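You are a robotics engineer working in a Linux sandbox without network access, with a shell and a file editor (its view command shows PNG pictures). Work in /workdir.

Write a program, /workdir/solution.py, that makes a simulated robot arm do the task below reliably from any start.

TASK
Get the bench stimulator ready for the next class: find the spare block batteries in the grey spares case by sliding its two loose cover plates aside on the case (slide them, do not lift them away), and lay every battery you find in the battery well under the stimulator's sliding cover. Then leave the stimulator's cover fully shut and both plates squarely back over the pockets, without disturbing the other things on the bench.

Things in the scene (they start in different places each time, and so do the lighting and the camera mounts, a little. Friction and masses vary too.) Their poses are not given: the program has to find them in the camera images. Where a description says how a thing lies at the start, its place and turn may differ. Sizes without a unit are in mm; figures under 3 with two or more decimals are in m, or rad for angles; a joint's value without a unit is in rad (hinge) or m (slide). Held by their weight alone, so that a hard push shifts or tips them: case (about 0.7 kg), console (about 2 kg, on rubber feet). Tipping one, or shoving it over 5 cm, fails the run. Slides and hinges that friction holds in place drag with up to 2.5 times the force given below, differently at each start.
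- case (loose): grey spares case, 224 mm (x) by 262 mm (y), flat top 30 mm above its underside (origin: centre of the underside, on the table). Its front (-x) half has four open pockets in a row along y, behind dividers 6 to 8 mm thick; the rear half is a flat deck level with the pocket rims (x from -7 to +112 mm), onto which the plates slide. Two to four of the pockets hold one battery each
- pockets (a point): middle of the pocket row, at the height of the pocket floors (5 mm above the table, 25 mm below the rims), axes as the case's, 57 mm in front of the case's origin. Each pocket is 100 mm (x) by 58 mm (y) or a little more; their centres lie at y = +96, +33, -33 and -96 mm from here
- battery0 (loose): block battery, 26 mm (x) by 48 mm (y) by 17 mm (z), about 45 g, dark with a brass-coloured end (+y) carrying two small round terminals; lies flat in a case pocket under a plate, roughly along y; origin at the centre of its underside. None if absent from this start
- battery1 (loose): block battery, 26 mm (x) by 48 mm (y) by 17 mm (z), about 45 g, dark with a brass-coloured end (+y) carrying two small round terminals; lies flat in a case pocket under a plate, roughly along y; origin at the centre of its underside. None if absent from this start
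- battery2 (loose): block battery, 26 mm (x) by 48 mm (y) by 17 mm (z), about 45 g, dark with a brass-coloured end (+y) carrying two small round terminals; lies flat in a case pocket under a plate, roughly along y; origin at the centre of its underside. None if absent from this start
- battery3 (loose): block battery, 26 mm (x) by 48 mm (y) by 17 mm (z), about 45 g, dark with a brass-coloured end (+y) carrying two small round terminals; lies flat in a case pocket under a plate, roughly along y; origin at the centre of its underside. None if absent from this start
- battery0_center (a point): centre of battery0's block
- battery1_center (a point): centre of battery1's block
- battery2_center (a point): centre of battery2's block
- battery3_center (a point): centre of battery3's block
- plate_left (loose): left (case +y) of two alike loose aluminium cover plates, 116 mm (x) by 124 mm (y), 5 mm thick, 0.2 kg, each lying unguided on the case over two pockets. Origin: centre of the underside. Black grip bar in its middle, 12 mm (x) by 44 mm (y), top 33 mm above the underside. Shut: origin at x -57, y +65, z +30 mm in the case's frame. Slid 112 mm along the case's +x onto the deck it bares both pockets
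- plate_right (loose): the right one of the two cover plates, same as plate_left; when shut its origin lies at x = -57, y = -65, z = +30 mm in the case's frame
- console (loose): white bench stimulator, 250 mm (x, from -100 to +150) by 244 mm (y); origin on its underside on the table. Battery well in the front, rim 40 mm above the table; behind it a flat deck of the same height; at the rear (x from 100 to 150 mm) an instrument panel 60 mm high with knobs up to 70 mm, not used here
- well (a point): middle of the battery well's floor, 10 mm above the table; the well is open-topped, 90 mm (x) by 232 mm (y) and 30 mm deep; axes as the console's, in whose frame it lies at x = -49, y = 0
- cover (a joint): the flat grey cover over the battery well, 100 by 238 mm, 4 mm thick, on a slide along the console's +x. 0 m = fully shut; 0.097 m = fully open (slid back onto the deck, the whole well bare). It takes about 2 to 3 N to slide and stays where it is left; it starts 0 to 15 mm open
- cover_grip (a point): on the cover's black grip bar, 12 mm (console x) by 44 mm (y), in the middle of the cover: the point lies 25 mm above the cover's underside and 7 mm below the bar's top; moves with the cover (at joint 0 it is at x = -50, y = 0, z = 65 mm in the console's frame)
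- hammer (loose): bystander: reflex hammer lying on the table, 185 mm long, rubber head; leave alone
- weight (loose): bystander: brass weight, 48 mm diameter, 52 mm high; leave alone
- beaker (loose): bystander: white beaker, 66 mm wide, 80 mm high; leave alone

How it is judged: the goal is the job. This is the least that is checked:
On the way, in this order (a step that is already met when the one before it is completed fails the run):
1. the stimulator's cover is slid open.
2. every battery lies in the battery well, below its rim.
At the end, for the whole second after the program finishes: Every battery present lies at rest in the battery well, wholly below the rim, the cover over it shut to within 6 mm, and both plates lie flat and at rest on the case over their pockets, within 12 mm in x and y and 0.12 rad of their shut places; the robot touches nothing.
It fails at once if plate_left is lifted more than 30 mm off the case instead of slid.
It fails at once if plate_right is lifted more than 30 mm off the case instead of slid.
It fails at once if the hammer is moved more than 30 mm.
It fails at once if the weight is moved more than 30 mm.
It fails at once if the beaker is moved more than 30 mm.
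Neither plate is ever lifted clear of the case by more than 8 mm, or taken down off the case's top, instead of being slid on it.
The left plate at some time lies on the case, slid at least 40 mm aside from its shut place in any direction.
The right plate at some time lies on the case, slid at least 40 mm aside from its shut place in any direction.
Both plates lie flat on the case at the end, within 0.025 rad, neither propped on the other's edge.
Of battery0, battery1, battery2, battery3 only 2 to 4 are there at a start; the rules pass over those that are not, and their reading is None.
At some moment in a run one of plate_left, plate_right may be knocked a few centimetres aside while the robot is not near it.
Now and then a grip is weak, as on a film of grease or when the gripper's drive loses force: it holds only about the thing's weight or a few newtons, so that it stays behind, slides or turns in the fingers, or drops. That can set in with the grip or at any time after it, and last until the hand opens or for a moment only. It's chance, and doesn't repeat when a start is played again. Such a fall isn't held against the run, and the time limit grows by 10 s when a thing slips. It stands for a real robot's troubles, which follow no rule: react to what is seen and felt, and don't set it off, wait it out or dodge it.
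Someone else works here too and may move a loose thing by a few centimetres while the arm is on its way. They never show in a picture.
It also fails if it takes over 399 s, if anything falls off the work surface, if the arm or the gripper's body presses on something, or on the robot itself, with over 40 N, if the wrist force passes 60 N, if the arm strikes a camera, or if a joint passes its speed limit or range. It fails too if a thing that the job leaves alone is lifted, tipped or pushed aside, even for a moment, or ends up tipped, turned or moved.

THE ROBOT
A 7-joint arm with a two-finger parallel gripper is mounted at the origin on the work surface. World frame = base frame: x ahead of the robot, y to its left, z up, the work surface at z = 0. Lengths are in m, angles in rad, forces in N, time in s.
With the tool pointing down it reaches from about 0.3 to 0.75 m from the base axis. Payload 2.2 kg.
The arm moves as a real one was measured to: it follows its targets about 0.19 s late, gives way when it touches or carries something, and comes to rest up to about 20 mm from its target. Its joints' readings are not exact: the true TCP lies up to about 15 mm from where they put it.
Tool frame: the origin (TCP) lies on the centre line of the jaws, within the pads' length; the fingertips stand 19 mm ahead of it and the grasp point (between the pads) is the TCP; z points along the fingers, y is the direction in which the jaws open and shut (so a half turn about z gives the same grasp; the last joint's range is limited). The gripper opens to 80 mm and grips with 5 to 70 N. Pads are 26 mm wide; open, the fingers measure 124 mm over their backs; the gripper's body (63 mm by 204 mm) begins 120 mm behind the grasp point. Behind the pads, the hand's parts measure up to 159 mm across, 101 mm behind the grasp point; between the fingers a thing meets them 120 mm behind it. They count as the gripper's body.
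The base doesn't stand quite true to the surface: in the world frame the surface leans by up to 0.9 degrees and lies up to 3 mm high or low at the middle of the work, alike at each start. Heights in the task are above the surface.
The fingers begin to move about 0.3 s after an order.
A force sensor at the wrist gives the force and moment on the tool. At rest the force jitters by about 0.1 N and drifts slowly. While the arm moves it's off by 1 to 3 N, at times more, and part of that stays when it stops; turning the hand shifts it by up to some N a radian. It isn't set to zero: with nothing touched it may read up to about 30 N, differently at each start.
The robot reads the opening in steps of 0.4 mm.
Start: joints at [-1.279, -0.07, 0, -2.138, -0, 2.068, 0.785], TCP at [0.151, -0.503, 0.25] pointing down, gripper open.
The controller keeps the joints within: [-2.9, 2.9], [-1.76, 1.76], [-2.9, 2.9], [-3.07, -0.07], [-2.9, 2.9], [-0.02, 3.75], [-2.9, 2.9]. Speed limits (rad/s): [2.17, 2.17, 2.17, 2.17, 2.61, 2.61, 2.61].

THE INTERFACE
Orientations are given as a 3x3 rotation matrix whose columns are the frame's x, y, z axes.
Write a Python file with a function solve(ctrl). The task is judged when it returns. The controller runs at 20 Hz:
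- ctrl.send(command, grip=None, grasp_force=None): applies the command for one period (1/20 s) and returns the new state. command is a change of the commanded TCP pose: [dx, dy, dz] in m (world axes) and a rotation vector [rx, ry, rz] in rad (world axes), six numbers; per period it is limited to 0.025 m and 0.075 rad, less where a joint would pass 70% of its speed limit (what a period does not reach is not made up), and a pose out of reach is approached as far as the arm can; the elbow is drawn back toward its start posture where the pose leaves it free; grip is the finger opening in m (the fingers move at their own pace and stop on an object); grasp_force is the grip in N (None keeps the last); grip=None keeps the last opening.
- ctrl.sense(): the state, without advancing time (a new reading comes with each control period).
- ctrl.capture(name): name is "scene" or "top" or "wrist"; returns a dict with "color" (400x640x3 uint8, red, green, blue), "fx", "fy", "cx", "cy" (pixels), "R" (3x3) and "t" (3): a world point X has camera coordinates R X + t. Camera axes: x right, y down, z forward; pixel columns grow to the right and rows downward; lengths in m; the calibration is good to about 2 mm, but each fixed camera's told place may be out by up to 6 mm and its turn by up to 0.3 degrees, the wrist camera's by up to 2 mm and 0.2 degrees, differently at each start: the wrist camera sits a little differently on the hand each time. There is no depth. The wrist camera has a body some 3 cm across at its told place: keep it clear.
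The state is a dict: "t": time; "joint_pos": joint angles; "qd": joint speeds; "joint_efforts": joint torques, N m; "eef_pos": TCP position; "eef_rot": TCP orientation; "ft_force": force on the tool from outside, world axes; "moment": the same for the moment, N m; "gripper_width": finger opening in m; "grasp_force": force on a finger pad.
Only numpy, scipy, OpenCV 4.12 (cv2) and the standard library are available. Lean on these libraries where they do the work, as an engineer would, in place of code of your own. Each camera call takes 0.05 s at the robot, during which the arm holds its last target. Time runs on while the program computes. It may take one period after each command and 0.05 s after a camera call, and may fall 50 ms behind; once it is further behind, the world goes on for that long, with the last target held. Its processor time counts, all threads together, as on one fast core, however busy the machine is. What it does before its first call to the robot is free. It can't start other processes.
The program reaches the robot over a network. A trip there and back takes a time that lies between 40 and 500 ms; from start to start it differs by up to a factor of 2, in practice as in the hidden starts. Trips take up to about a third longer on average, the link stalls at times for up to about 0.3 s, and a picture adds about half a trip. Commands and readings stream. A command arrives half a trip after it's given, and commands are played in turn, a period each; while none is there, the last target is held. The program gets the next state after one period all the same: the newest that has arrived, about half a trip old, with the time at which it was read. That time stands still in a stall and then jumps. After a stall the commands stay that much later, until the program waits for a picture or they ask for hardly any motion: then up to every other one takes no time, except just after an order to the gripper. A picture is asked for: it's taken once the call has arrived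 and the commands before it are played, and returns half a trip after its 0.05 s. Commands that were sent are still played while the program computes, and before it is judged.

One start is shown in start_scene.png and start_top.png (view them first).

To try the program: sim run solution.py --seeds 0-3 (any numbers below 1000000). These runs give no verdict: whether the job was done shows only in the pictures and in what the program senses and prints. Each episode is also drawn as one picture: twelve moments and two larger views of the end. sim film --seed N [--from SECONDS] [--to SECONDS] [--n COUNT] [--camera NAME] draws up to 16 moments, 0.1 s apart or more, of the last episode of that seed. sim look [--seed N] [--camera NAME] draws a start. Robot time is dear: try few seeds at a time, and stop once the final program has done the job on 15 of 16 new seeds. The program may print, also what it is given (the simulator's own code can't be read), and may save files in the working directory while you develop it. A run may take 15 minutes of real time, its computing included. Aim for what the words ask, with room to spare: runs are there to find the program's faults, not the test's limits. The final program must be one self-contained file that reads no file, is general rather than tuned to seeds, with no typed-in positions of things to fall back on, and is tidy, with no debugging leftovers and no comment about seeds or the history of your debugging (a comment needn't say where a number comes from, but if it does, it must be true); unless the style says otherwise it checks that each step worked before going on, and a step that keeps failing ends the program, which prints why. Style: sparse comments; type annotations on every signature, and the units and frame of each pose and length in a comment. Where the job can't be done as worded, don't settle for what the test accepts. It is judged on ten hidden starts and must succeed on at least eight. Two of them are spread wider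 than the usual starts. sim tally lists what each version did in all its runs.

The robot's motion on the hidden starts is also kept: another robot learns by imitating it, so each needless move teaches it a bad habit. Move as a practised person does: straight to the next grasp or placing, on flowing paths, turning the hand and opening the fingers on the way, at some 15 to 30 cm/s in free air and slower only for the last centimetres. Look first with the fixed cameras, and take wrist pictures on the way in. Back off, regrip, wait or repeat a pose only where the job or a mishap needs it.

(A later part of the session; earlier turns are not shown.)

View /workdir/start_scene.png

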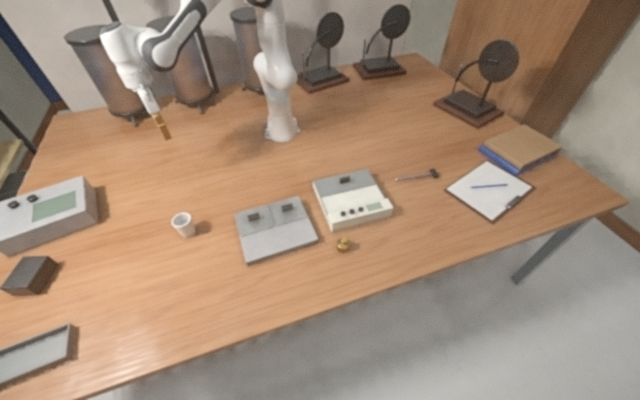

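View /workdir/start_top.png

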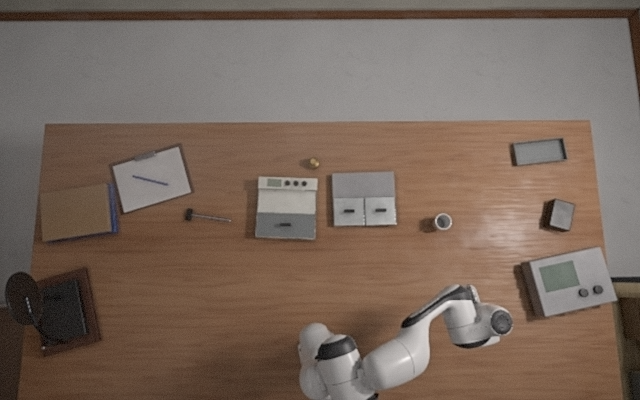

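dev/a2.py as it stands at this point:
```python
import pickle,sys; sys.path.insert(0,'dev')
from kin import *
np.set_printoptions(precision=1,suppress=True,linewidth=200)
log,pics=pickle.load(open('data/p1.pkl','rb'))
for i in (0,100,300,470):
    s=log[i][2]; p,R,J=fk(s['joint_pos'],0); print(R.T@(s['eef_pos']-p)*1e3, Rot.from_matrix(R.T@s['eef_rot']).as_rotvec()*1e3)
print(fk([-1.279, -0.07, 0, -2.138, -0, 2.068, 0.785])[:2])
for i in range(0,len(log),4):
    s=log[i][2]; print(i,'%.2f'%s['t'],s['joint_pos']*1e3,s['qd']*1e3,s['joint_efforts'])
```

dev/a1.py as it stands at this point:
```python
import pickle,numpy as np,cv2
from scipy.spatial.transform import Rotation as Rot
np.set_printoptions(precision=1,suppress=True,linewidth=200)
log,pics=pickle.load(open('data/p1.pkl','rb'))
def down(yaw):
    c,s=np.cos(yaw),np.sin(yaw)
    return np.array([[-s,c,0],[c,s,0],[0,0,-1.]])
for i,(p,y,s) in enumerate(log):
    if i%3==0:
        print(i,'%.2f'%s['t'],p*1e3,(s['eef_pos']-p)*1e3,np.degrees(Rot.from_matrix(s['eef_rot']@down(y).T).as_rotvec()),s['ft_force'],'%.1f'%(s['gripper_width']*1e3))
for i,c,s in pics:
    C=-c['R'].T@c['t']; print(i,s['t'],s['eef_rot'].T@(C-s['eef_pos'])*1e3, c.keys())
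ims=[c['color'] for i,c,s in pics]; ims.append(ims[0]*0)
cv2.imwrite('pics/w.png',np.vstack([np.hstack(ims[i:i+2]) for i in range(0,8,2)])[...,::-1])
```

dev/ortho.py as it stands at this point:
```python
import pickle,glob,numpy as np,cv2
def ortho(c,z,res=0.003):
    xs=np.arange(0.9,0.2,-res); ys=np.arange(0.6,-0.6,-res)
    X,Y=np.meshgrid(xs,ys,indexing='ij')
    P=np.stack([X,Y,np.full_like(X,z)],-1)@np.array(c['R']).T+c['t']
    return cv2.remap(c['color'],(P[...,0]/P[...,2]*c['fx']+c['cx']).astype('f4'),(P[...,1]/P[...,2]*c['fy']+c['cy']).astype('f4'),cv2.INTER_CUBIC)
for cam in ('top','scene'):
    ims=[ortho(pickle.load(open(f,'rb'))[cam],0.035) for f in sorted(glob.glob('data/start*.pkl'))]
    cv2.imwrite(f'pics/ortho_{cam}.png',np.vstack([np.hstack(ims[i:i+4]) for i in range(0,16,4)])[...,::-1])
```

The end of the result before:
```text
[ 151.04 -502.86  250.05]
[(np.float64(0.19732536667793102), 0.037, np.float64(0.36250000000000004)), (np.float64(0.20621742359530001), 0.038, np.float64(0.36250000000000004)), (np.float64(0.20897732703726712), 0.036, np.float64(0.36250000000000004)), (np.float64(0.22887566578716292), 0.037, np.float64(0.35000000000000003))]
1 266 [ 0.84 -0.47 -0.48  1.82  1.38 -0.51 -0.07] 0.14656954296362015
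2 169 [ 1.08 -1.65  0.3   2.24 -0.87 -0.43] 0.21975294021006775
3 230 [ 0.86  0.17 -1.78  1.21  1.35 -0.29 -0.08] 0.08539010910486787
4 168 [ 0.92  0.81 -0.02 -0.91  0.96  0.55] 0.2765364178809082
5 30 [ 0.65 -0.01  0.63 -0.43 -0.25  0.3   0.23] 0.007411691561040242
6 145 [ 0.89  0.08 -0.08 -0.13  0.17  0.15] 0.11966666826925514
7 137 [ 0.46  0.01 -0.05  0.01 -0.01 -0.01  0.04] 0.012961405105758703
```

```bash
cd /workdir; cat > dev/z.py <<'E'
import pickle,numpy as np,cv2
log,pics=pickle.load(open('data/p1.pkl','rb'))
a=pics[1][1]['color'][30:280,150:520]; b=pics[4][1]['color'][10:260,210:640]
def chroma(i):
    f=i.astype('f4')+4; c=(f[...,0]-f[...,2])/f.sum(2); return np.repeat(np.clip(c*800+60,0,255)[...,None],3,2).astype('u1')
o=np.vstack([np.hstack([a,b]),np.hstack([chroma(a),chroma(b)])])
cv2.imwrite('pics/w.png',cv2.resize(o,None,fx=2.4,fy=2.4,interpolation=cv2.INTER_CUBIC)[...,::-1])
c=pics[1][1]; s=pics[1][2]
for w in (0.0804,0.04,0):
  for sg in (-1,1):
    for x in (0.013,0,-0.013):
        P=c['R']@(s['eef_pos']+s['eef_rot']@[x,sg*w/2,0.019])+c['t']; print(w,sg,x,P[0]/P[2]*c['fx']+c['cx'],P[1]/P[2]*c['fy']+c['cy'])
print(c['R']@s['eef_rot'])
E
python3 dev/z.py
```

View /workdir/pics/w.png

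```text
0.0804 -1 0.013 249.98277529471918 224.47515219791973
0.0804 -1 0 250.92114499287493 251.48153554545564
0.0804 -1 -0.013 251.8320574075092 277.6976952466783
0.0804 1 0.013 426.00685897088215 224.46720907607946
0.0804 1 0 424.331405246101 251.47853770417592
0.0804 1 -0.013 422.70498497871654 277.6993587748709
0.04 -1 0.013 294.201724240903 224.4731568090401
0.04 -1 0 294.4835641390422 251.48078245726938
0.04 -1 -0.013 294.75715686082003 277.6981131426794
0.04 1 0.013 381.7758946818075 224.46920500715396
0.04 1 0 380.7573249405932 251.47929099395498
0.04 1 -0.013 379.7685631166292 277.6989407686408
0 -1 0.013 337.98683331866397 224.47118099727086
0 -1 0 337.6185266490826 251.48003675876777
0 -1 -0.013 337.26099781170933 277.69852693753097
0 1 0.013 337.98683331866397 224.47118099727086
0 1 0 337.6185266490826 251.48003675876777
0 1 -0.013 337.26099781170933 277.69852693753097
[[-1.62179796e-04  9.99999904e-01  4.05932271e-04]
 [-9.75077867e-01 -6.80766225e-05 -2.21862906e-01]
 [-2.21862857e-01 -4.31797254e-04  9.75077785e-01]]
```

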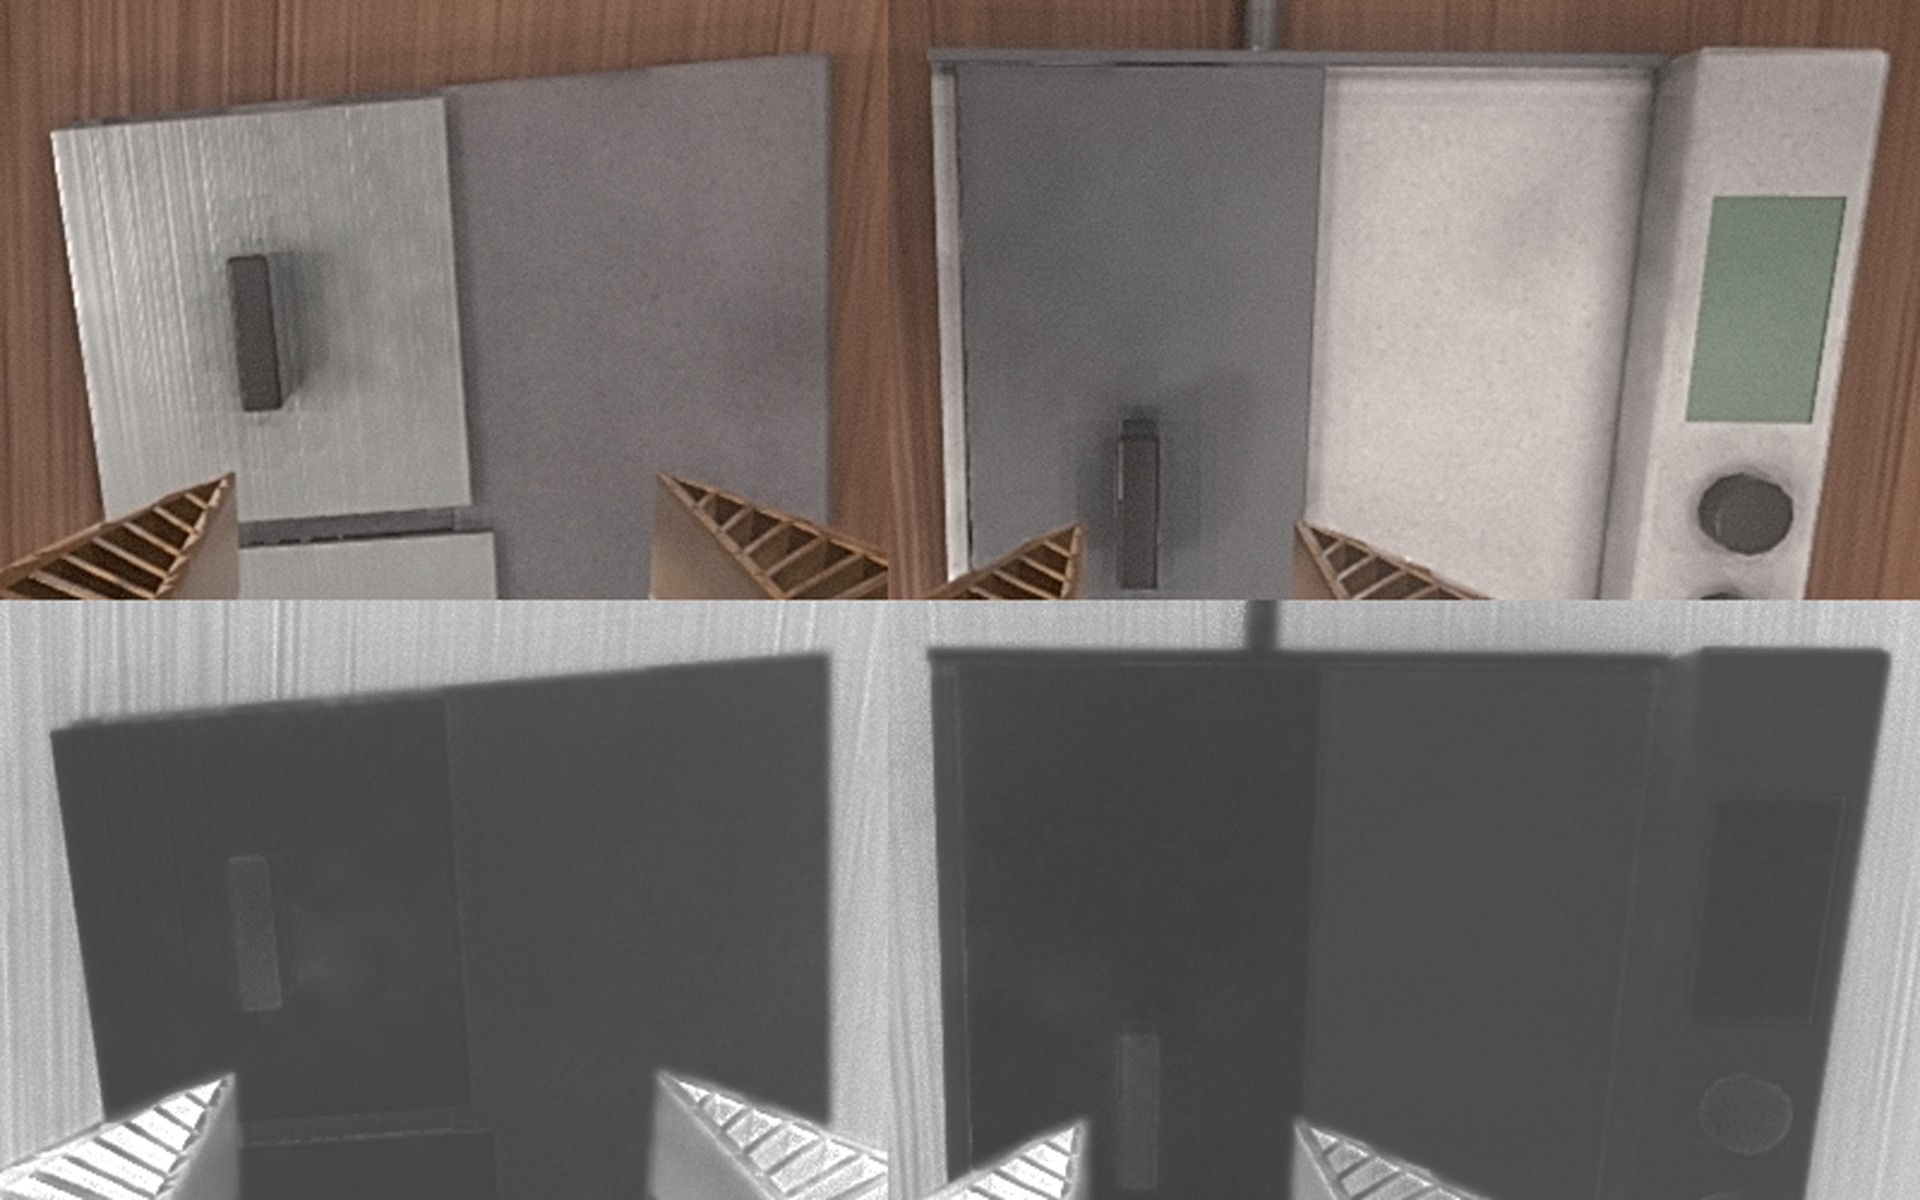

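```bash
cd /workdir; mkdir -p src; cat > src/a_head.py <<'E'
"""Move the spare batteries from the case into the stimulator's well and shut everything again.

Lengths are in m, angles in rad, forces in N, times in s. "World" is the robot's base frame.
A Pose is a 4x4 matrix. A planar place is (x, y, yaw) in the frame of the body it lies on.
"""
from __future__ import annotations

from collections.abc import Callable, Sequence
from dataclasses import dataclass, field
from typing import Any

import cv2
import numpy as np
from scipy.spatial.transform import Rotation

Array = np.ndarray
Pose = np.ndarray
State = dict[str, Any]


class Failure(Exception):
    """A step could not be completed."""


def rot(rotvec: Sequence[float] | Array) -> Array:
    return cv2.Rodrigues(np.asarray(rotvec, float))[0]


def planar(x: float, y: float, yaw: float, z: float = 0.0) -> Pose:
    c, s = np.cos(yaw), np.sin(yaw)
    return np.array([[c, -s, 0, x], [s, c, 0, y], [0, 0, 1, z], [0, 0, 0, 1.0]])


def apply(pose: Pose, points: Sequence[float] | Array) -> Array:
    return np.asarray(points) @ pose[:3, :3].T + pose[:3, 3]


def heading(pose: Pose) -> float:
    return float(np.arctan2(pose[1, 0], pose[0, 0]))

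E
cat > src/b_arm.py <<'E'

# ---------------------------------------------------------------- arm

PERIOD = 0.05
START_JOINTS = np.array([-1.279, -0.07, 0.0, -2.138, 0.0, 2.068, 0.785])
JOINT_SPEED = 0.58 * np.array([2.17, 2.17, 2.17, 2.17, 2.61, 2.61, 2.61])  # rad/s, as planned
LINKS = ((0, 0.333, 0), (0, 0, -1), (0, 0.316, 1), (0.0825, 0, 1), (-0.0825, 0.384, -1),
         (0, 0, 1), (0.088, 0, 1))  # modified DH: a (m), d (m), alpha (quarter turns)
FLANGE, TOOL = 0.107, 0.2933  # m along the last axis to the flange and to the TCP
# The arm behaves as joint springs plus a Cartesian spring at the flange, with dry friction.
JOINT_STIFFNESS = np.diag([40.0, 30, 50, 25, 35, 25, 10])  # N m/rad
FLANGE_STIFFNESS = np.diag([400.0, 400, 400, 15, 15, 15])  # N/m, N m/rad
FRICTION = np.array([0.8, 1.0, 0.75, 0.95, 0.55, 0.85, 0.45])  # N m
STANDING_TORQUE = np.array([-0.45, -1.55, 0.15, 0.8, 0.1, 0.06, 0.0])  # N m
ELBOW_RETURN = 0.037  # share per period
TURN_SPEED = 1.3  # rad/s
FAST, BRISK, SLOW = 0.28, 0.16, 0.07  # m/s


def kinematics(joints: Array) -> tuple[Array, Array, Array, Array]:
    """TCP position (m, world), TCP rotation, and the Jacobians at the TCP and the flange."""
    frame = np.eye(4)
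    axes, origins = np.empty((7, 3)), np.empty((7, 3))
    for i, ((a, d, twist), angle) in enumerate(zip(LINKS, joints)):
        ca, sa, c, s = 1 - abs(twist), twist, np.cos(angle), np.sin(angle)
        frame = frame @ np.array([[c, -s, 0, a], [s * ca, c * ca, -sa, -d * sa],
                                  [s * sa, c * sa, ca, d * ca], [0, 0, 0, 1]])
        axes[i], origins[i] = frame[:3, 2], frame[:3, 3]
    tcp, flange = apply(frame, [[0, 0, TOOL], [0, 0, FLANGE]])
    jacobians = [np.vstack([np.cross(axes, point - origins).T, axes.T]) for point in (tcp, flange)]
    return tcp, frame[:3, :3] @ rot([0, 0, -np.pi / 4]), *jacobians


def pointing_down(yaw: float) -> Array:
    """Tool rotation whose jaws open along the world heading `yaw` (rad)."""
    c, s = np.cos(yaw), np.sin(yaw)
    return np.array([[-s, c, 0], [c, s, 0], [0, 0, -1.0]])


@dataclass
class Waypoint:
    position: Array  # TCP, m, world
    yaw: float  # heading of the jaws' axis, rad, world
    speed: float  # m/s on the way there
    grip: float | None = None  # opening (m) ordered on setting out for it


class Arm:
    """Streams smooth paths, offsetting the target by what friction and sag would hold back."""

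    def __init__(self, ctrl: Any) -> None:
        self.ctrl = ctrl
        self.state: State = ctrl.sense()
        self.joints = START_JOINTS.copy()  # rad, of the planned pose
        self.sent_position, self.sent_rotation = kinematics(self.joints)[:2]  # m, world
        self.position = self.sent_position.copy()  # planned TCP, m, world
        self.yaw = float(np.arctan2(self.sent_rotation[1, 1], self.sent_rotation[0, 1]))
        self.drag = np.zeros(7)  # friction's direction at each joint, -1 to 1
        self.trim = np.zeros(3)  # m, world

    def step(self, position: Array, yaw: float, grip: float | None = None,
             force: float | None = None) -> None:
        rotation = pointing_down(yaw)
        tcp, tool, jacobian, at_flange = kinematics(self.joints)
        inverse = np.linalg.pinv(jacobian)
        change = inverse @ np.r_[position - tcp, cv2.Rodrigues(rotation @ tool.T)[0].ravel()]
        change -= (np.eye(7) - inverse @ jacobian)[:, 2] * ELBOW_RETURN * self.joints[2]
        self.joints = self.joints + change
        self.drag = np.clip(self.drag + change / 0.004, -1, 1)
        stiffness = JOINT_STIFFNESS + at_flange.T @ FLANGE_STIFFNESS @ at_flange
        offset = jacobian @ np.linalg.solve(stiffness, FRICTION * self.drag + STANDING_TORQUE)
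        shift = position + offset[:3] + self.trim - self.sent_position
        turn = cv2.Rodrigues(rot(offset[3:]) @ rotation @ self.sent_rotation.T)[0].ravel()
        shift *= min(1.0, 0.02 / (np.linalg.norm(shift) + 1e-12))
        turn *= min(1.0, 0.072 / (np.linalg.norm(turn) + 1e-12))
        self.sent_position = self.sent_position + shift
        self.sent_rotation = rot(turn) @ self.sent_rotation
        self.position, self.yaw = position, yaw
        self.state = self.ctrl.send(np.r_[shift, turn], grip=grip, grasp_force=force)

    def hold(self, seconds: float) -> None:
        for _ in range(round(seconds / PERIOD)):
            self.step(self.position, self.yaw)

    def follow(self, path: Sequence[Waypoint], blend: float = 0.35) -> None:
        """Pass through the waypoints, rounding the corners over `blend` seconds."""
        knots, times, orders = [np.r_[self.position, self.yaw]], [0.0], {}
        joints = self.joints
        for point in path:
            if point.grip is not None:
                orders[int(times[-1] / PERIOD)] = point.grip
            start, end = knots[-1], np.r_[point.position, point.yaw]
            pieces = 1 + int(max(np.linalg.norm((end - start)[:3]) / 0.04, abs(end - start)[3] / 0.3))
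            piece = (end - start) / pieces
            for _ in range(pieces):
                change = np.linalg.pinv(kinematics(joints)[2]) @ np.r_[piece[:3], 0, 0, piece[3]]
                joints = joints + change
                knots.append(knots[-1] + piece)
                times.append(times[-1] + max(np.linalg.norm(piece[:3]) / point.speed, 1e-3,
                                             abs(piece[3]) / TURN_SPEED, *abs(change) / JOINT_SPEED))
        window = np.hanning(round(blend / PERIOD) + 2)[1:-1]
        clock = PERIOD * np.arange(2 - len(window), np.ceil(times[-1] / PERIOD) + len(window))
        samples = [np.convolve(np.interp(clock, times, column), window / window.sum(), "valid")
                   for column in np.transpose(knots)]
        for i, sample in enumerate(np.transpose(samples)):
            self.step(sample[:3], sample[3], orders.get(i))

E
cat > src/c_vision.py <<'E'

# ---------------------------------------------------------------- model-based vision

GREY, DARK, ANY = range(3)  # an edge's cue: grey against wood, dark against light, any contrast
FULL_CONTRAST = np.array([0.10, 0.30, 0.15])  # step across an edge that counts as clear, by cue
SIDES = ((0, -1), (0, 1), (1, -1), (1, 1))  # axis and sign of a box's upright faces
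FRONT, BACK, RIGHT, LEFT = SIDES


@dataclass(frozen=True)
class Box:
    """An upright box, by its extents in its part's frame (m)."""
    x: tuple[float, float]
    y: tuple[float, float]
    z: tuple[float, float]
    cue: int
    sides: tuple[tuple[int, int], ...] = SIDES  # those whose outline is looked for
    hides: bool = True

    @property
    def bounds(self) -> Array:
        return np.array([self.x, self.y, self.z]).T


@dataclass
class Part:
    """Boxes that move together, at a planar place (m, m, rad) in their body's frame."""
    boxes: Sequence[Box]
    place: Array = field(default_factory=lambda: np.zeros(3))
    play: Sequence[float] = (0.0, 0.0, 0.0)  # how far a fit may move the place (m, m, rad)
    seen: float = 0.0  # share of its visible outline that the last fit found

    @property
    def pose(self) -> Pose:
        return planar(*self.place)


class View:
    """A calibrated picture."""

    def __init__(self, shot: dict[str, Any], hidden: Sequence[Array] = ()) -> None:
        """`hidden` lists the corners (m, world) of convex things that block the view."""
        self.colour = shot["color"]
        rotation, shift = np.asarray(shot["R"]), np.asarray(shot["t"])
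        lens = np.array([[shot["fx"], 0, shot["cx"]], [0, shot["fy"], shot["cy"]], [0, 0, 1]])
        self.matrix = lens @ np.c_[rotation, shift]
        self.eye = -rotation.T @ shift  # m, world
        red, green, blue = cv2.split(cv2.GaussianBlur(self.colour.astype(np.float32), (0, 0), 0.8))
        total = red + green + blue + 15
        self.warmth, self.light = (red - blue) / total, cv2.log(total)
        self.clear = np.zeros(total.shape, np.uint8)
        self.clear[4:-4, 4:-4] = 1
        for corners in hidden:
            cv2.fillConvexPoly(self.clear, cv2.convexHull(self.project(corners).astype(np.int32)), 0)

    def project(self, points: Array) -> Array:
        image = points @ self.matrix[:, :3].T + self.matrix[:, 3]
        return image[..., :2] / image[..., 2:]

    def read(self, image: Array, pixels: Array) -> Array:
        pixels = np.ascontiguousarray(pixels, np.float32)
        return cv2.remap(image, pixels, None, cv2.INTER_LINEAR, borderValue=0)


@dataclass
class Outline:
    """Points along a part's silhouette, in the part's frame (m)."""
    points: Array
    outward: Array
    cues: Array

    def __getitem__(self, keep: Array) -> Outline:
        return Outline(self.points[keep], self.outward[keep], self.cues[keep])


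def outline(view: View, pose: Pose, boxes: Sequence[Box], spacing: float) -> Outline:
    """The silhouette of `boxes` at `pose` (world), a point about every `spacing` m."""
    eye = apply(np.linalg.inv(pose), view.eye)
    points, outward, cues = [], [], []
    for box in boxes:
        low, high = box.bounds
        for axis, sign in box.sides:
            length = high[1 - axis] - low[1 - axis]
            count = max(int(length / spacing), 5 if length > 0.02 else 3)
            side = np.empty((count, 3))
            side[:, axis] = high[axis] if sign > 0 else low[axis]
            side[:, 1 - axis] = low[1 - axis] + length * (np.arange(count) + 1) / (count + 1)
            side[:, 2] = low[2] if sign * (eye[axis] - side[0, axis]) > 0 else high[2]
            points.append(side)
            outward.append(np.tile(sign * np.eye(3)[axis], (count, 1)))
            cues.append(np.full(count, box.cue))
    return Outline(np.vstack(points), np.vstack(outward), np.concatenate(cues))


def unhidden(view: View, body: Pose, parts: Sequence[Part], points: Array) -> Array:
    """Which of `points` (m, world) are in the picture and behind none of the parts."""
    free = view.read(view.clear, view.project(points)[None])[0] > 0
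    for part in parts:
        inverse = np.linalg.inv(body @ part.pose)
        eye = apply(inverse, view.eye)
        rays = apply(inverse, points) - eye + 1e-12
        for box in part.boxes:
            if box.hides:
                core = box.bounds + np.array([[0.0004], [-0.0004]])
                hits = (core[:, None] - eye) / rays
                free &= hits.min(0).max(1) >= np.minimum(hits.max(0).min(1), 1.0)
    return free


def normals(view: View, pose: Pose, edge: Outline) -> tuple[Array, Array]:
    """Pixels of an outline at `pose` (world), and its outward normals in the picture."""
    pixels = view.project(apply(pose, edge.points))
    along = view.project(apply(pose, edge.points + 1e-3 * np.cross(edge.outward, [0, 0, 1]))) - pixels
    normal = np.c_[along[:, 1], -along[:, 0]]
    return pixels, normal / np.linalg.norm(normal, axis=1, keepdims=True)


def search(view: View, pose: Pose, boxes: Sequence[Box], reach: Sequence[float],
           cell: float = 0.004) -> tuple[Array, float]:
    """The best planar move (m, m, rad, in the frame `pose`) within `reach`, and its score."""
    edge = outline(view, pose, boxes, 0.022)
    radius = np.linalg.norm(edge.points[:, :2], axis=1).max()
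    xs, ys, yaws = (step * np.arange(-round(far / step), round(far / step) + 1)
                    for far, step in zip(reach, (cell, cell, 1.5 * cell / radius)))
    moves = np.stack(np.meshgrid(xs, ys), -1).reshape(-1, 2)
    matrix = view.matrix @ pose
    moved = (moves @ matrix[:, :2].T).astype(np.float32)
    half = max(1.5, 0.7 * np.linalg.norm(np.diff(view.project(apply(pose, [[0, 0, 0], [cell, 0, 0]])), axis=0)))
    gaps = np.where(view.clear > 0, 0, np.nan).astype(np.float32)
    images = [view.warmth + gaps, view.light + gaps, view.light + gaps]
    scores = np.zeros((len(yaws), len(moves)))
    for i, yaw in enumerate(yaws):
        turn = planar(0, 0, yaw)
        normal = (half * normals(view, pose @ turn, edge)[1]).astype(np.float32)
        base = (apply(turn, edge.points) @ matrix[:, :3].T + matrix[:, 3]).astype(np.float32)
        count = np.zeros(len(moves))
        for cue in np.unique(edge.cues):
            chosen = edge.cues == cue
            depth = base[chosen, 2, None] + moved[:, 2]
            u, v = ((base[chosen, k, None] + moved[:, k]) / depth for k in (0, 1))
            du, dv = normal[chosen, :1], normal[chosen, 1:]
            outer, inner = (cv2.remap(images[cue], u + s * du, v + s * dv, cv2.INTER_NEAREST,
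                                      borderValue=np.nan) for s in (1, -1))
            step = (outer - inner) / np.float32(FULL_CONTRAST[cue])
            known = step == step
            scores[i] += np.where(known, np.clip(abs(step) if cue == ANY else step, -0.3, 1), 0).sum(0)
            count += known.sum(0)
        scores[i] /= 0.7 * count + 0.3 * len(edge.cues)
    i, j = np.unravel_index(scores.argmax(), scores.shape)
    return np.r_[moves[j], yaws[i]], float(scores[i, j])


def edge_offsets(view: View, pixels: Array, normal: Array, cues: Array, reach: float) -> tuple[Array, Array]:
    """How far out along each normal the picture's edge lies (px), and how clear it is (0 to 1)."""
    offsets = np.arange(-reach - 1.5, reach + 1.6, 0.5)
    line = pixels[:, None] + offsets[:, None] * normal[:, None]
    along = 1.5 * normal[:, None, ::-1] * [1, -1]
    warmth, light = (sum(view.read(image, line + k * along) for k in (-1, 0, 1)) / 3
                     for image in (view.warmth, view.light))
    profile = np.where(cues[:, None] == GREY, warmth, light)
    step = (profile[:, 4:] - profile[:, :-4]) / (0.6 * FULL_CONTRAST[cues, None])
    step = np.where(cues[:, None] == ANY, abs(step), step)
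    left, middle, right = step[:, :-2], step[:, 1:-1], step[:, 2:]
    offsets = offsets[3:-3]
    peaks = np.where((middle >= left) & (middle > right), np.clip(middle, 0, None), 0)
    pick = np.arange(len(step)), (np.sqrt(peaks) * np.exp(-0.8 * (offsets / reach) ** 2)).argmax(1)
    bend = np.maximum(2 * middle[pick] - left[pick] - right[pick], 1e-6)
    fine = np.clip(0.25 * (right[pick] - left[pick]) / bend, -0.25, 0.25)
    return offsets[pick[1]] + fine, np.clip(peaks[pick], 0, 1)


def fit(view: View, body: Pose, parts: Sequence[Part], play: Sequence[float]) -> Pose:
    """Refine a body's pose (world) and its parts' places on the picture's edges.

    `play` is the expected error of the body's pose: x, y, z (m) and turns about them (rad).
    """
    spread = np.r_[play, np.ravel([part.play for part in parts])]
    total = np.zeros(len(spread))
    edges = []
    for part in parts:
        edge = outline(view, body @ part.pose, part.boxes, 0.007)
        edges.append(edge[unhidden(view, body, parts, apply(body @ part.pose, edge.points))])
    for reach in (7, 5, 3, 2.5):
        rows, misses, weights = [], [], []
        for i, (part, edge) in enumerate(zip(parts, edges)):
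            part.seen = 0.0
            if not len(edge.cues):
                continue
            pose = body @ part.pose
            pixels, normal = normals(view, pose, edge)
            miss, clarity = edge_offsets(view, pixels, normal, edge.cues, reach)
            part.seen = float(np.mean((clarity > 0.4) & (abs(miss) < 1.6)))
            points = apply(pose, edge.points)
            depth = points @ view.matrix[2, :3] + view.matrix[2, 3]
            slope = (normal @ view.matrix[:2, :3]
                     - (normal * pixels).sum(1)[:, None] * view.matrix[2, :3]) / depth[:, None]
            row = np.zeros((len(points), len(spread)))
            row[:, :3], row[:, 3:6] = slope, np.cross(points - body[:3, 3], slope)
            row[:, 6 + 3 * i:8 + 3 * i] = slope @ body[:3, :2]
            row[:, 8 + 3 * i] = np.cross(points - pose[:3, 3], slope) @ body[:3, 2]
            rows.append(row * spread)
            misses.append(miss)
            weights.append(clarity ** 2 / 4)
        if not rows:
            break
        rows, misses, weights = np.vstack(rows), np.concatenate(misses), np.concatenate(weights)
        change = np.zeros(len(spread))
        for tolerance in reach * np.array([1, 0.5, 0.3]):
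            weighted = rows.T * (weights / (1 + ((misses - rows @ change) / tolerance) ** 2) ** 2)
            change = np.linalg.solve(weighted @ rows + np.eye(len(spread)), weighted @ misses - total)
        total += change
        change *= spread
        body = body.copy()
        body[:3, 3] += change[:3]
        body[:3, :3] = rot(change[3:6]) @ body[:3, :3]
        for part, move in zip(parts, change[6:].reshape(-1, 3)):
            part.place = part.place + move
    return body

E
cat > dev/t1.py <<'E'
import pickle,sys,time
exec(''.join(open(f'src/{n}.py').read() for n in ('a_head','b_arm','c_vision')))
np.set_printoptions(precision=1,suppress=True,linewidth=200)
def fingers(c,w):
    R=np.array(c['R']); eye=-R.T@c['t']
    tool=R.T@np.array([[0,1,0],[-.9751,0,-.2219],[-.2219,0,.9751]]); tcp=eye-tool@[.0654,-.0114,-.1653]
    return [np.array([[x,s*(w/2+y),z] for x,y,z in [(.017,-.003,.022),(-.016,-.003,.022),(.017,.004,.022),(-.016,-.003,-.1),(.018,.03,-.06),(.018,.04,-.1)]])@tool.T+tcp for s in (-1,1)]
CASE=[Box((-.112,.112),(-.131,.131),(0,.03),GREY,hides=False)]
PLATE=[Box((-.058,.058),(-.062,.062),(.03,.035),ANY),Box((-.006,.006),(-.022,.022),(.035,.063),DARK)]
CON=[Box((-.1,.1),(-.122,.122),(0,.04),GREY,(FRONT,),hides=False),Box((-.1,.1),(-.122,.122),(0,.046),GREY,(LEFT,RIGHT),hides=False),Box((.1,.15),(-.122,.122),(0,.06),GREY,(BACK,LEFT,RIGHT))]
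COV=[Box((-.1,0),(-.119,.119),(.04,.044),DARK,(FRONT,BACK)),Box((-.056,-.044),(-.022,.022),(.044,.072),DARK)]
def draw(v,body,parts,S=2):
    im=cv2.resize(v.colour,None,fx=S,fy=S,interpolation=cv2.INTER_CUBIC)
    im[cv2.resize(v.clear,None,fx=S,fy=S)==0]//=2
    for p in parts:
        e=outline(v,body@p.pose,p.boxes,.005); P=apply(body@p.pose,e.points); k=unhidden(v,body,parts,P)
        for u in v.project(P[k]): cv2.circle(im,tuple(np.round((u+.5)*S-.5).astype(int)),1,(0,255,0),-1)
    return im
if __name__=='__main__':
  log,pics=pickle.load(open('data/p1.pkl','rb')); ims=[]
  for n,(i,c,s) in enumerate(pics[:6]):
    t0=time.process_time()
    v=View(c,fingers(c,s['gripper_width']))
    if n<3:
        body=planar(.46,-.3,0); parts=[Part(CASE)]+[Part(PLATE,np.array([-.057,y,0]),(.01,.01,.1)) for y in (.065,-.065)]; bx=CASE
    else:
        body=planar(.5,.13,0); parts=[Part(CON),Part(COV,play=(.01,0,0))]; bx=CON
    m,sc=search(v,body,bx,(.06,.06,.25)); body=body@planar(*m)
    for p in parts[1:]:
        m,s2=search(v,body@p.pose,p.boxes,(.05,.05,.4) if n<3 else (.05,0,0)); p.place=p.place+m; print('   ',m*1e3,s2)
    body=fit(v,body,parts,[.01,.01,.01,.02,.02,.05]);body=fit(v,body,parts,[.01,.01,.01,.02,.02,.05])
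    print(n,sc,body[:3,3]*1e3,np.degrees(Rotation.from_matrix(body[:3,:3]).as_rotvec()),[(p.place*1e3,round(p.seen,2)) for p in parts],time.process_time()-t0)
    ims.append(draw(v,body,parts))
  cv2.imwrite('pics/w.png',np.vstack([np.hstack(ims[1:3]),np.hstack(ims[4:6])])[...,::-1])
E
OMP_NUM_THREADS=1 python3 dev/t1.py
```

View /workdir/pics/w.png

```text
    [-4.  0.  0.] 0.7962748907894069
    [ 0.  -4.  82.1] 0.6965963922697922
0 0.5395756070576017 [ 459.  -326.5    4.7] [-1.  -0.1  9.5] [(array([0., 0., 0.]), 1.0), (array([-59.6,  65.6,  -1.8]), 0.91), (array([-54. , -68.3,  -8.7]), 0.8)] 0.13453087100000005
    [-4.  0.  0.] 0.811509204048642
    [ 4.  -4.  82.1] 0.6693948006284411
1 0.5360379157128272 [ 459.4 -326.6    4.8] [-0.9 -0.2  9.5] [(array([0., 0., 0.]), 0.98), (array([-59.7,  65.6,  -2.1]), 0.95), (array([-54.2, -68.3, -10.4]), 0.82)] 0.15069489699999994
    [-8.  0.  0.] 0.7579068103468563
    [ 0.  44.  82.1] 0.4048498910875177
2 0.5570122173854283 [ 460.6 -325.2    2.6] [-0.1  0.4  9.8] [(array([0., 0., 0.]), 1.0), (array([-60.8,  65.6,  -7.6]), 0.96), (array([-56.4, -21.2,  96. ]), 0.45)] 0.13511502900000005
    [0. 0. 0.] 0.4089958644756551
3 0.5350452489246523 [491.6 123.   10. ] [0.4 0.3 0.4] [(array([0., 0., 0.]), 0.99), (array([7.3, 0. , 0. ]), 0.88)] 0.163341006
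    [0. 0. 0.] 0.41525467445975855
4 0.5850766860332686 [492.1 123.4  10. ] [0.4 0.2 0.4] [(array([0., 0., 0.]), 0.99), (array([7.4, 0. , 0. ]), 0.9)] 0.11581010299999983
    [8. 0. 0.] 0.41737356756487465
5 0.481313335737993 [492.4 124.1  10.7] [ 0.1 -0.4  0.5] [(array([0., 0., 0.]), 0.96), (array([7.3, 0. , 0. ]), 0.96)] 0.09273859900000003
```

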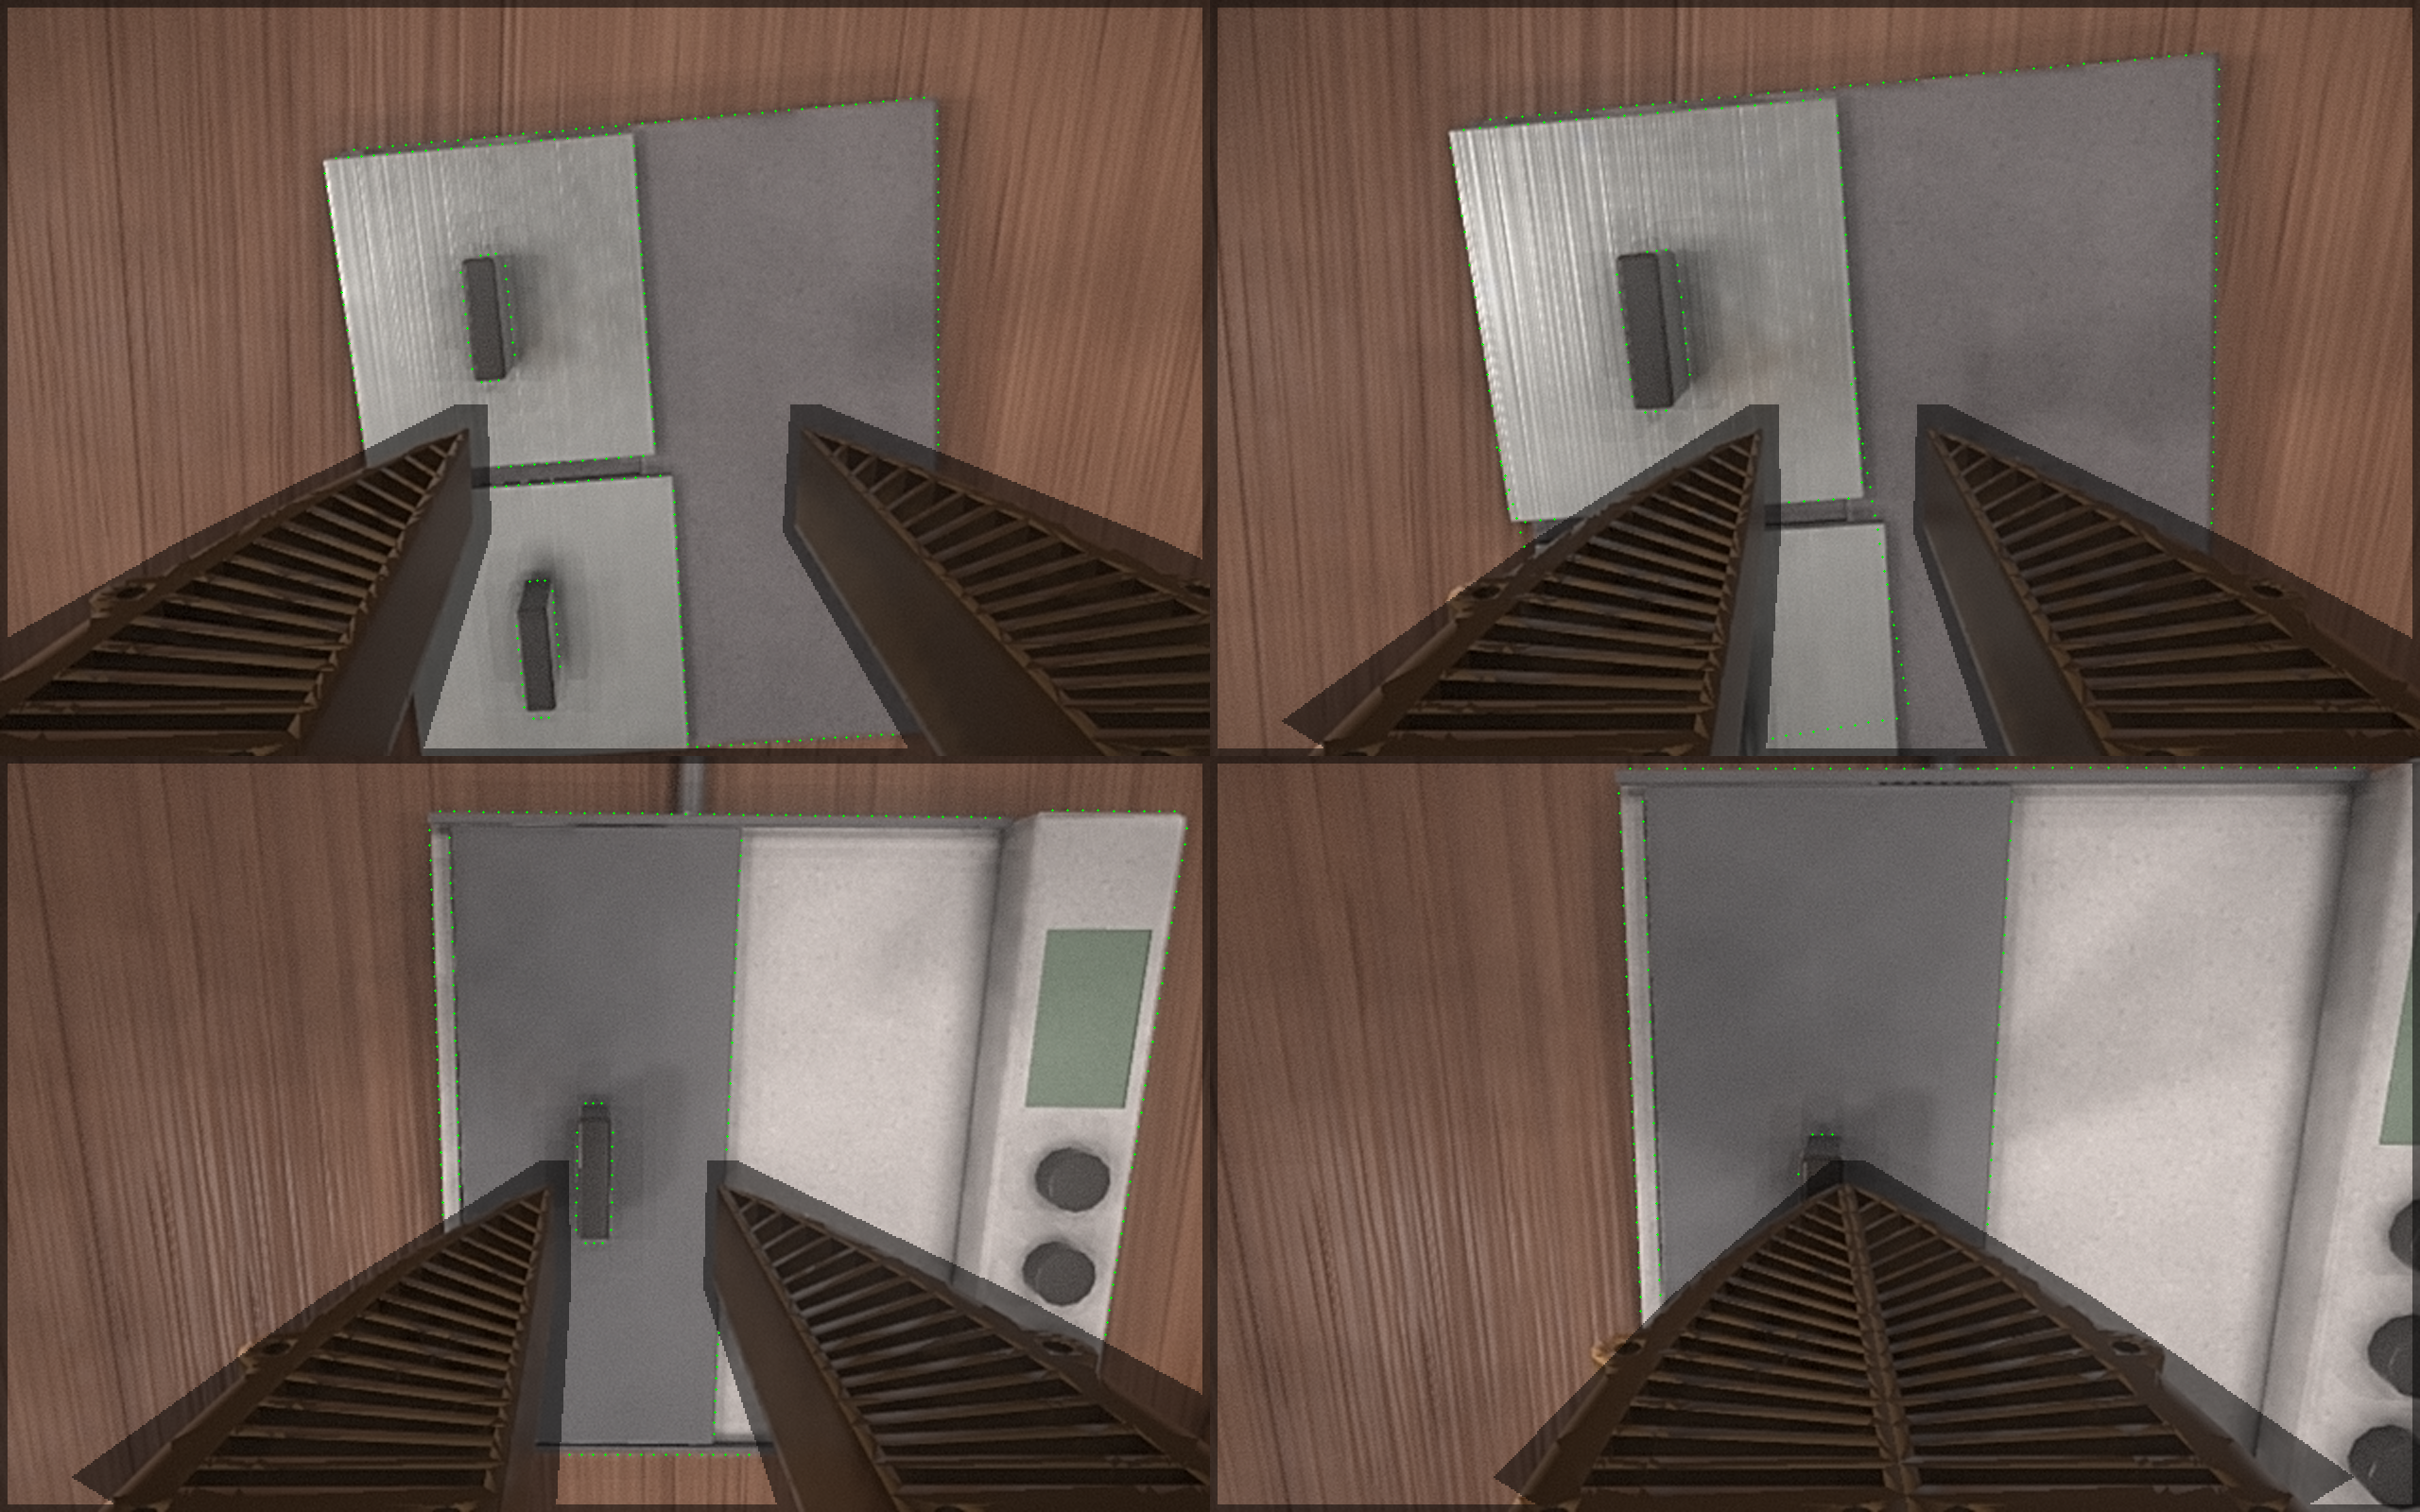

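```bash
cd /workdir; sed -i 's/edge = outline(view, pose, boxes, 0.022)/edge = outline(view, pose, boxes, 5 * cell)/' src/c_vision.py
cat > dev/t2.py <<'E'
exec(open('dev/t1.py').read().split("if __name__")[0])
import glob
BARS=[Box((-.063,-.051),(y-.022,y+.022),(.035,.063),DARK) for y in (.065,-.065)]
def survey(c):
    v=View(c); out=[]
    for bx in (CASE+BARS,CON+COV):
        b=planar(.58,0,0); m,sc=search(v,b,bx,(.25,.5,.6),.012); b=b@planar(*m)
        m,s2=search(v,b,bx,(.016,.016,.12)); b=b@planar(*m); p=Part(bx); b=fit(v,b,[p],(.01,.01,0,0,0,.05)); out.append((b,p,sc,s2))
    return v,out
if __name__=='__main__':
  ims=[]
  for f in sorted(glob.glob('data/start*')):
    t0=time.process_time(); v,o=survey(pickle.load(open(f,'rb'))['top'])
    print(f,[(b[:2,3]*1e3,round(heading(b),2),round(p.seen,2),round(s,2),round(s2,2)) for b,p,s,s2 in o],round(time.process_time()-t0,2))
E
OMP_NUM_THREADS=1 python3 dev/t2.py
cat > dev/probe2.py <<'E'
import os; os.chdir('/workdir'); __name__='x'
exec(open('dev/t2.py').read().split("if __name__")[0])
def solve(ctrl):
    log=[];pics=[]
    arm=Arm(ctrl); st=arm.step
    def step(p,y,g=None,f=None): st(p,y,g,f); log.append((p,y,arm.state,arm.sent_position,arm.sent_rotation))
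    arm.step=step
    v,o=survey(ctrl.capture('top')); case,con=o[0][0],o[1][0]
    W=Waypoint
    def shot():
        c=ctrl.capture('wrist'); s=ctrl.sense(); pics.append((len(log),c,s)); return View(c,fingers(c,s['gripper_width']))
    def look(body,parts,which):
        v=shot(); m,sc=search(v,body,parts[0].boxes,(.04,.04,.1)); body=body@planar(*m)
        for i in range(2): body=fit(v,body,parts,[.01,.01,.01,.02,.02,.05])
        print('look',body[:3,3]*1e3,np.degrees(Rotation.from_matrix(body[:3,:3]).as_rotvec()),[(p.place*1e3,round(p.seen,2)) for p in parts]); return body
    def rep(n): 
        s=arm.state; print(n,'%.2f'%s['t'],(s['eef_pos']-arm.position)*1e3,np.degrees(Rotation.from_matrix(s['eef_rot']@pointing_down(arm.yaw).T).as_rotvec()),s['ft_force'],s['gripper_width']*1e3)
    def slide(body,a,b,z):
        y=heading(body)
        arm.follow([W(apply(body,[*a,z+.03]),y,BRISK),W(apply(body,[*a,z]),y,SLOW)]); arm.step(arm.position,y,0.,15); arm.hold(1); rep('grip')
        arm.follow([W(apply(body,[*b,z]),y,.12)]); arm.hold(.8); rep('slid'); arm.step(arm.position,y,.045); arm.hold(.6); rep('open')
        arm.follow([W(apply(body,[*b,.14]),y,BRISK)])
    def touch(body,x,y,z):
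        yaw=heading(body); arm.follow([W(apply(body,[x,y,.14]),yaw,FAST,0.),W(apply(body,[x,y,z+.029]),yaw,BRISK)]); arm.hold(.8); rep('pre')
        arm.follow([W(apply(body,[x,y,z+.009]),yaw,.03)]); arm.hold(.8); rep('touch'); print('   tip above surface',(apply(np.linalg.inv(body),arm.state['eef_pos'])[2]-.019-z)*1e3)
        arm.follow([W(apply(body,[x,y,.14]),yaw,BRISK)])
    cp=[Part(CON),Part(COV,np.array([.007,0,0]),play=(.01,0,0))]
    arm.follow([W(apply(con,[-.045,0,.14]),heading(con),FAST,.045)]); con=look(con,cp,0)
    slide(con,(-.05+cp[1].place[0],0),(.052,0),.071); cp[1].place[0]=.097
    for y in (.084,-.084):
        arm.follow([W(apply(con,[-.049,y,.14]),heading(con),FAST)]); con=look(con,cp,0)
    touch(con,-.049,-.084,.01)
    kp=[Part(CASE)]+[Part(PLATE,np.array([-.057,y,0]),(.01,.01,.1)) for y in (.065,-.065)]
    for p in kp[1:]:
        arm.follow([W(apply(case,[*p.place[:2],.14]),heading(case),FAST,.045)]); case=look(case,kp,0)
        slide(case,p.place[:2],(.055,p.place[1]),.063); p.place[0]=.055
    for y in (-.096,-.033,.033,.096):
        arm.follow([W(apply(case,[-.057,y,.14]),heading(case),FAST)]); case=look(case,kp,0)
    touch(case,.085,.09,.035)
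    name=f'/workdir/data/p2_{int(case[0,3]*1e3)}.pkl'; print(name); pickle.dump((log,pics,case,con),open(name,'wb'))
E
sim run dev/probe2.py --seeds 2-3
```

```text
data/start000.pkl [(array([505.7, 245.3]), -0.18, 0.96, 0.89, 0.97), (array([ 675.2, -220. ]), 0.06, 0.96, 0.89, 0.87)] 0.2
data/start001.pkl [(array([ 449.1, -307.5]), 0.14, 0.9, 0.85, 0.96), (array([488.2, 136. ]), -0.03, 0.85, 0.75, 0.84)] 0.23
data/start002.pkl [(array([651.2, 227.6]), -0.12, 1.0, 1.0, 1.0), (array([ 536.8, -272.8]), -0.14, 0.99, 0.8, 0.87)] 0.25
data/start003.pkl [(array([ 544. , -298.7]), 0.03, 1.0, 0.95, 0.96), (array([582.9, 255. ]), -0.11, 0.85, 0.79, 0.8)] 0.33
data/start004.pkl [(array([533.2, 178.4]), -0.13, 1.0, 0.98, 0.96), (array([ 524.1, -222.1]), -0.1, 0.86, 0.82, 0.82)] 0.3
data/start005.pkl [(array([ 526.4, -283.8]), -0.07, 0.99, 0.91, 0.96), (array([607.5, 276.8]), -0.14, 0.85, 0.84, 0.9)] 0.22
data/start006.pkl [(array([481.5, 283.4]), -0.03, 0.93, 0.94, 0.96), (array([ 522.4, -223.3]), -0.05, 0.83, 0.77, 0.78)] 0.26
data/start007.pkl [(array([ 645.8, -173. ]), -0.08, 1.0, 0.88, 0.98), (array([589. , 280.6]), 0.09, 0.9, 0.85, 0.88)] 0.33
data/start008.pkl [(array([501.1, 219.4]), 0.08, 1.0, 0.83, 0.96), (array([ 465.5, -172. ]), -0.04, 0.85, 0.82, 0.79)] 0.34
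data/start009.pkl [(array([ 614.3, -290.8]), 0.08, 0.98, 0.98, 0.94), (array([500.4, 273. ]), 0.12, 0.83, 0.74, 0.84)] 0.29
data/start010.pkl [(array([640.4, 189.3]), -0.11, 1.0, 0.98, 0.97), (array([ 562. , -245.5]), 0.09, 1.0, 0.77, 0.8)] 0.33
data/start011.pkl [(array([531. , 167.8]), -0.15, 1.0, 1.0, 0.99), (array([ 420.7, -269. ]), -0.11, 0.83, 0.84, 0.85)] 0.3
data/start012.pkl [(array([ 640.5, -232.5]), -0.1, 1.0, 0.95, 0.99), (array([594.3, 355.1]), -0.13, 0.83, 0.81, 0.87)] 0.3
data/start013.pkl [(array([ 560.1, -267.6]), -0.08, 1.0, 0.83, 0.95), (array([562.9, 120. ]), -0.16, 0.85, 0.81, 0.83)] 0.26
data/start014.pkl [(array([ 618.9, -276. ]), 0.11, 1.0, 0.88, 0.97), (array([519.2, 204.9]), 0.06, 0.89, 0.87, 0.88)] 0.2
data/start015.pkl [(array([529.9, 329.9]), -0.13, 1.0, 0.95, 0.92), (array([ 511.5, -176.9]), -0.05, 0.92, 0.76, 0.8)] 0.17
seed 2: stopped at 0.00 s: the program stopped with an error, or used up its computing time (0.0 s)
  peaks (forces smoothed over 0.04 s; joint_speed as a share of its limit): {'wrist_N': 0.0, 'joint_speed': 0.0}
  printed:
    Traceback (most recent call last):
      File "/workdir/dev/probe2.py", line 2, in <module>
        exec(open('dev/t2.py').read().split("if __name__")[0])
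        ~~~~^^^^^^^^^^^^^^^^^^^^^^^^^^^^^^^^^^^^^^^^^^^^^^^^^^
      File "<string>", line 1
        exec(open('dev/t1.py').read().split("
                                            ^
    SyntaxError: unterminated string literal (detected at line 1)
seed 3: stopped at 0.00 s: the program stopped with an error, or used up its computing time (0.0 s)
  peaks (forces smoothed over 0.04 s; joint_speed as a share of its limit): {'wrist_N': 0.0, 'joint_speed': 0.0}
  printed:
    Traceback (most recent call last):
      File "/workdir/dev/probe2.py", line 2, in <module>
        exec(open('dev/t2.py').read().split("if __name__")[0])
        ~~~~^^^^^^^^^^^^^^^^^^^^^^^^^^^^^^^^^^^^^^^^^^^^^^^^^^
      File "<string>", line 1
        exec(open('dev/t1.py').read().split("
                                            ^
    SyntaxError: unterminated string literal (detected at line 1)
2 run
```

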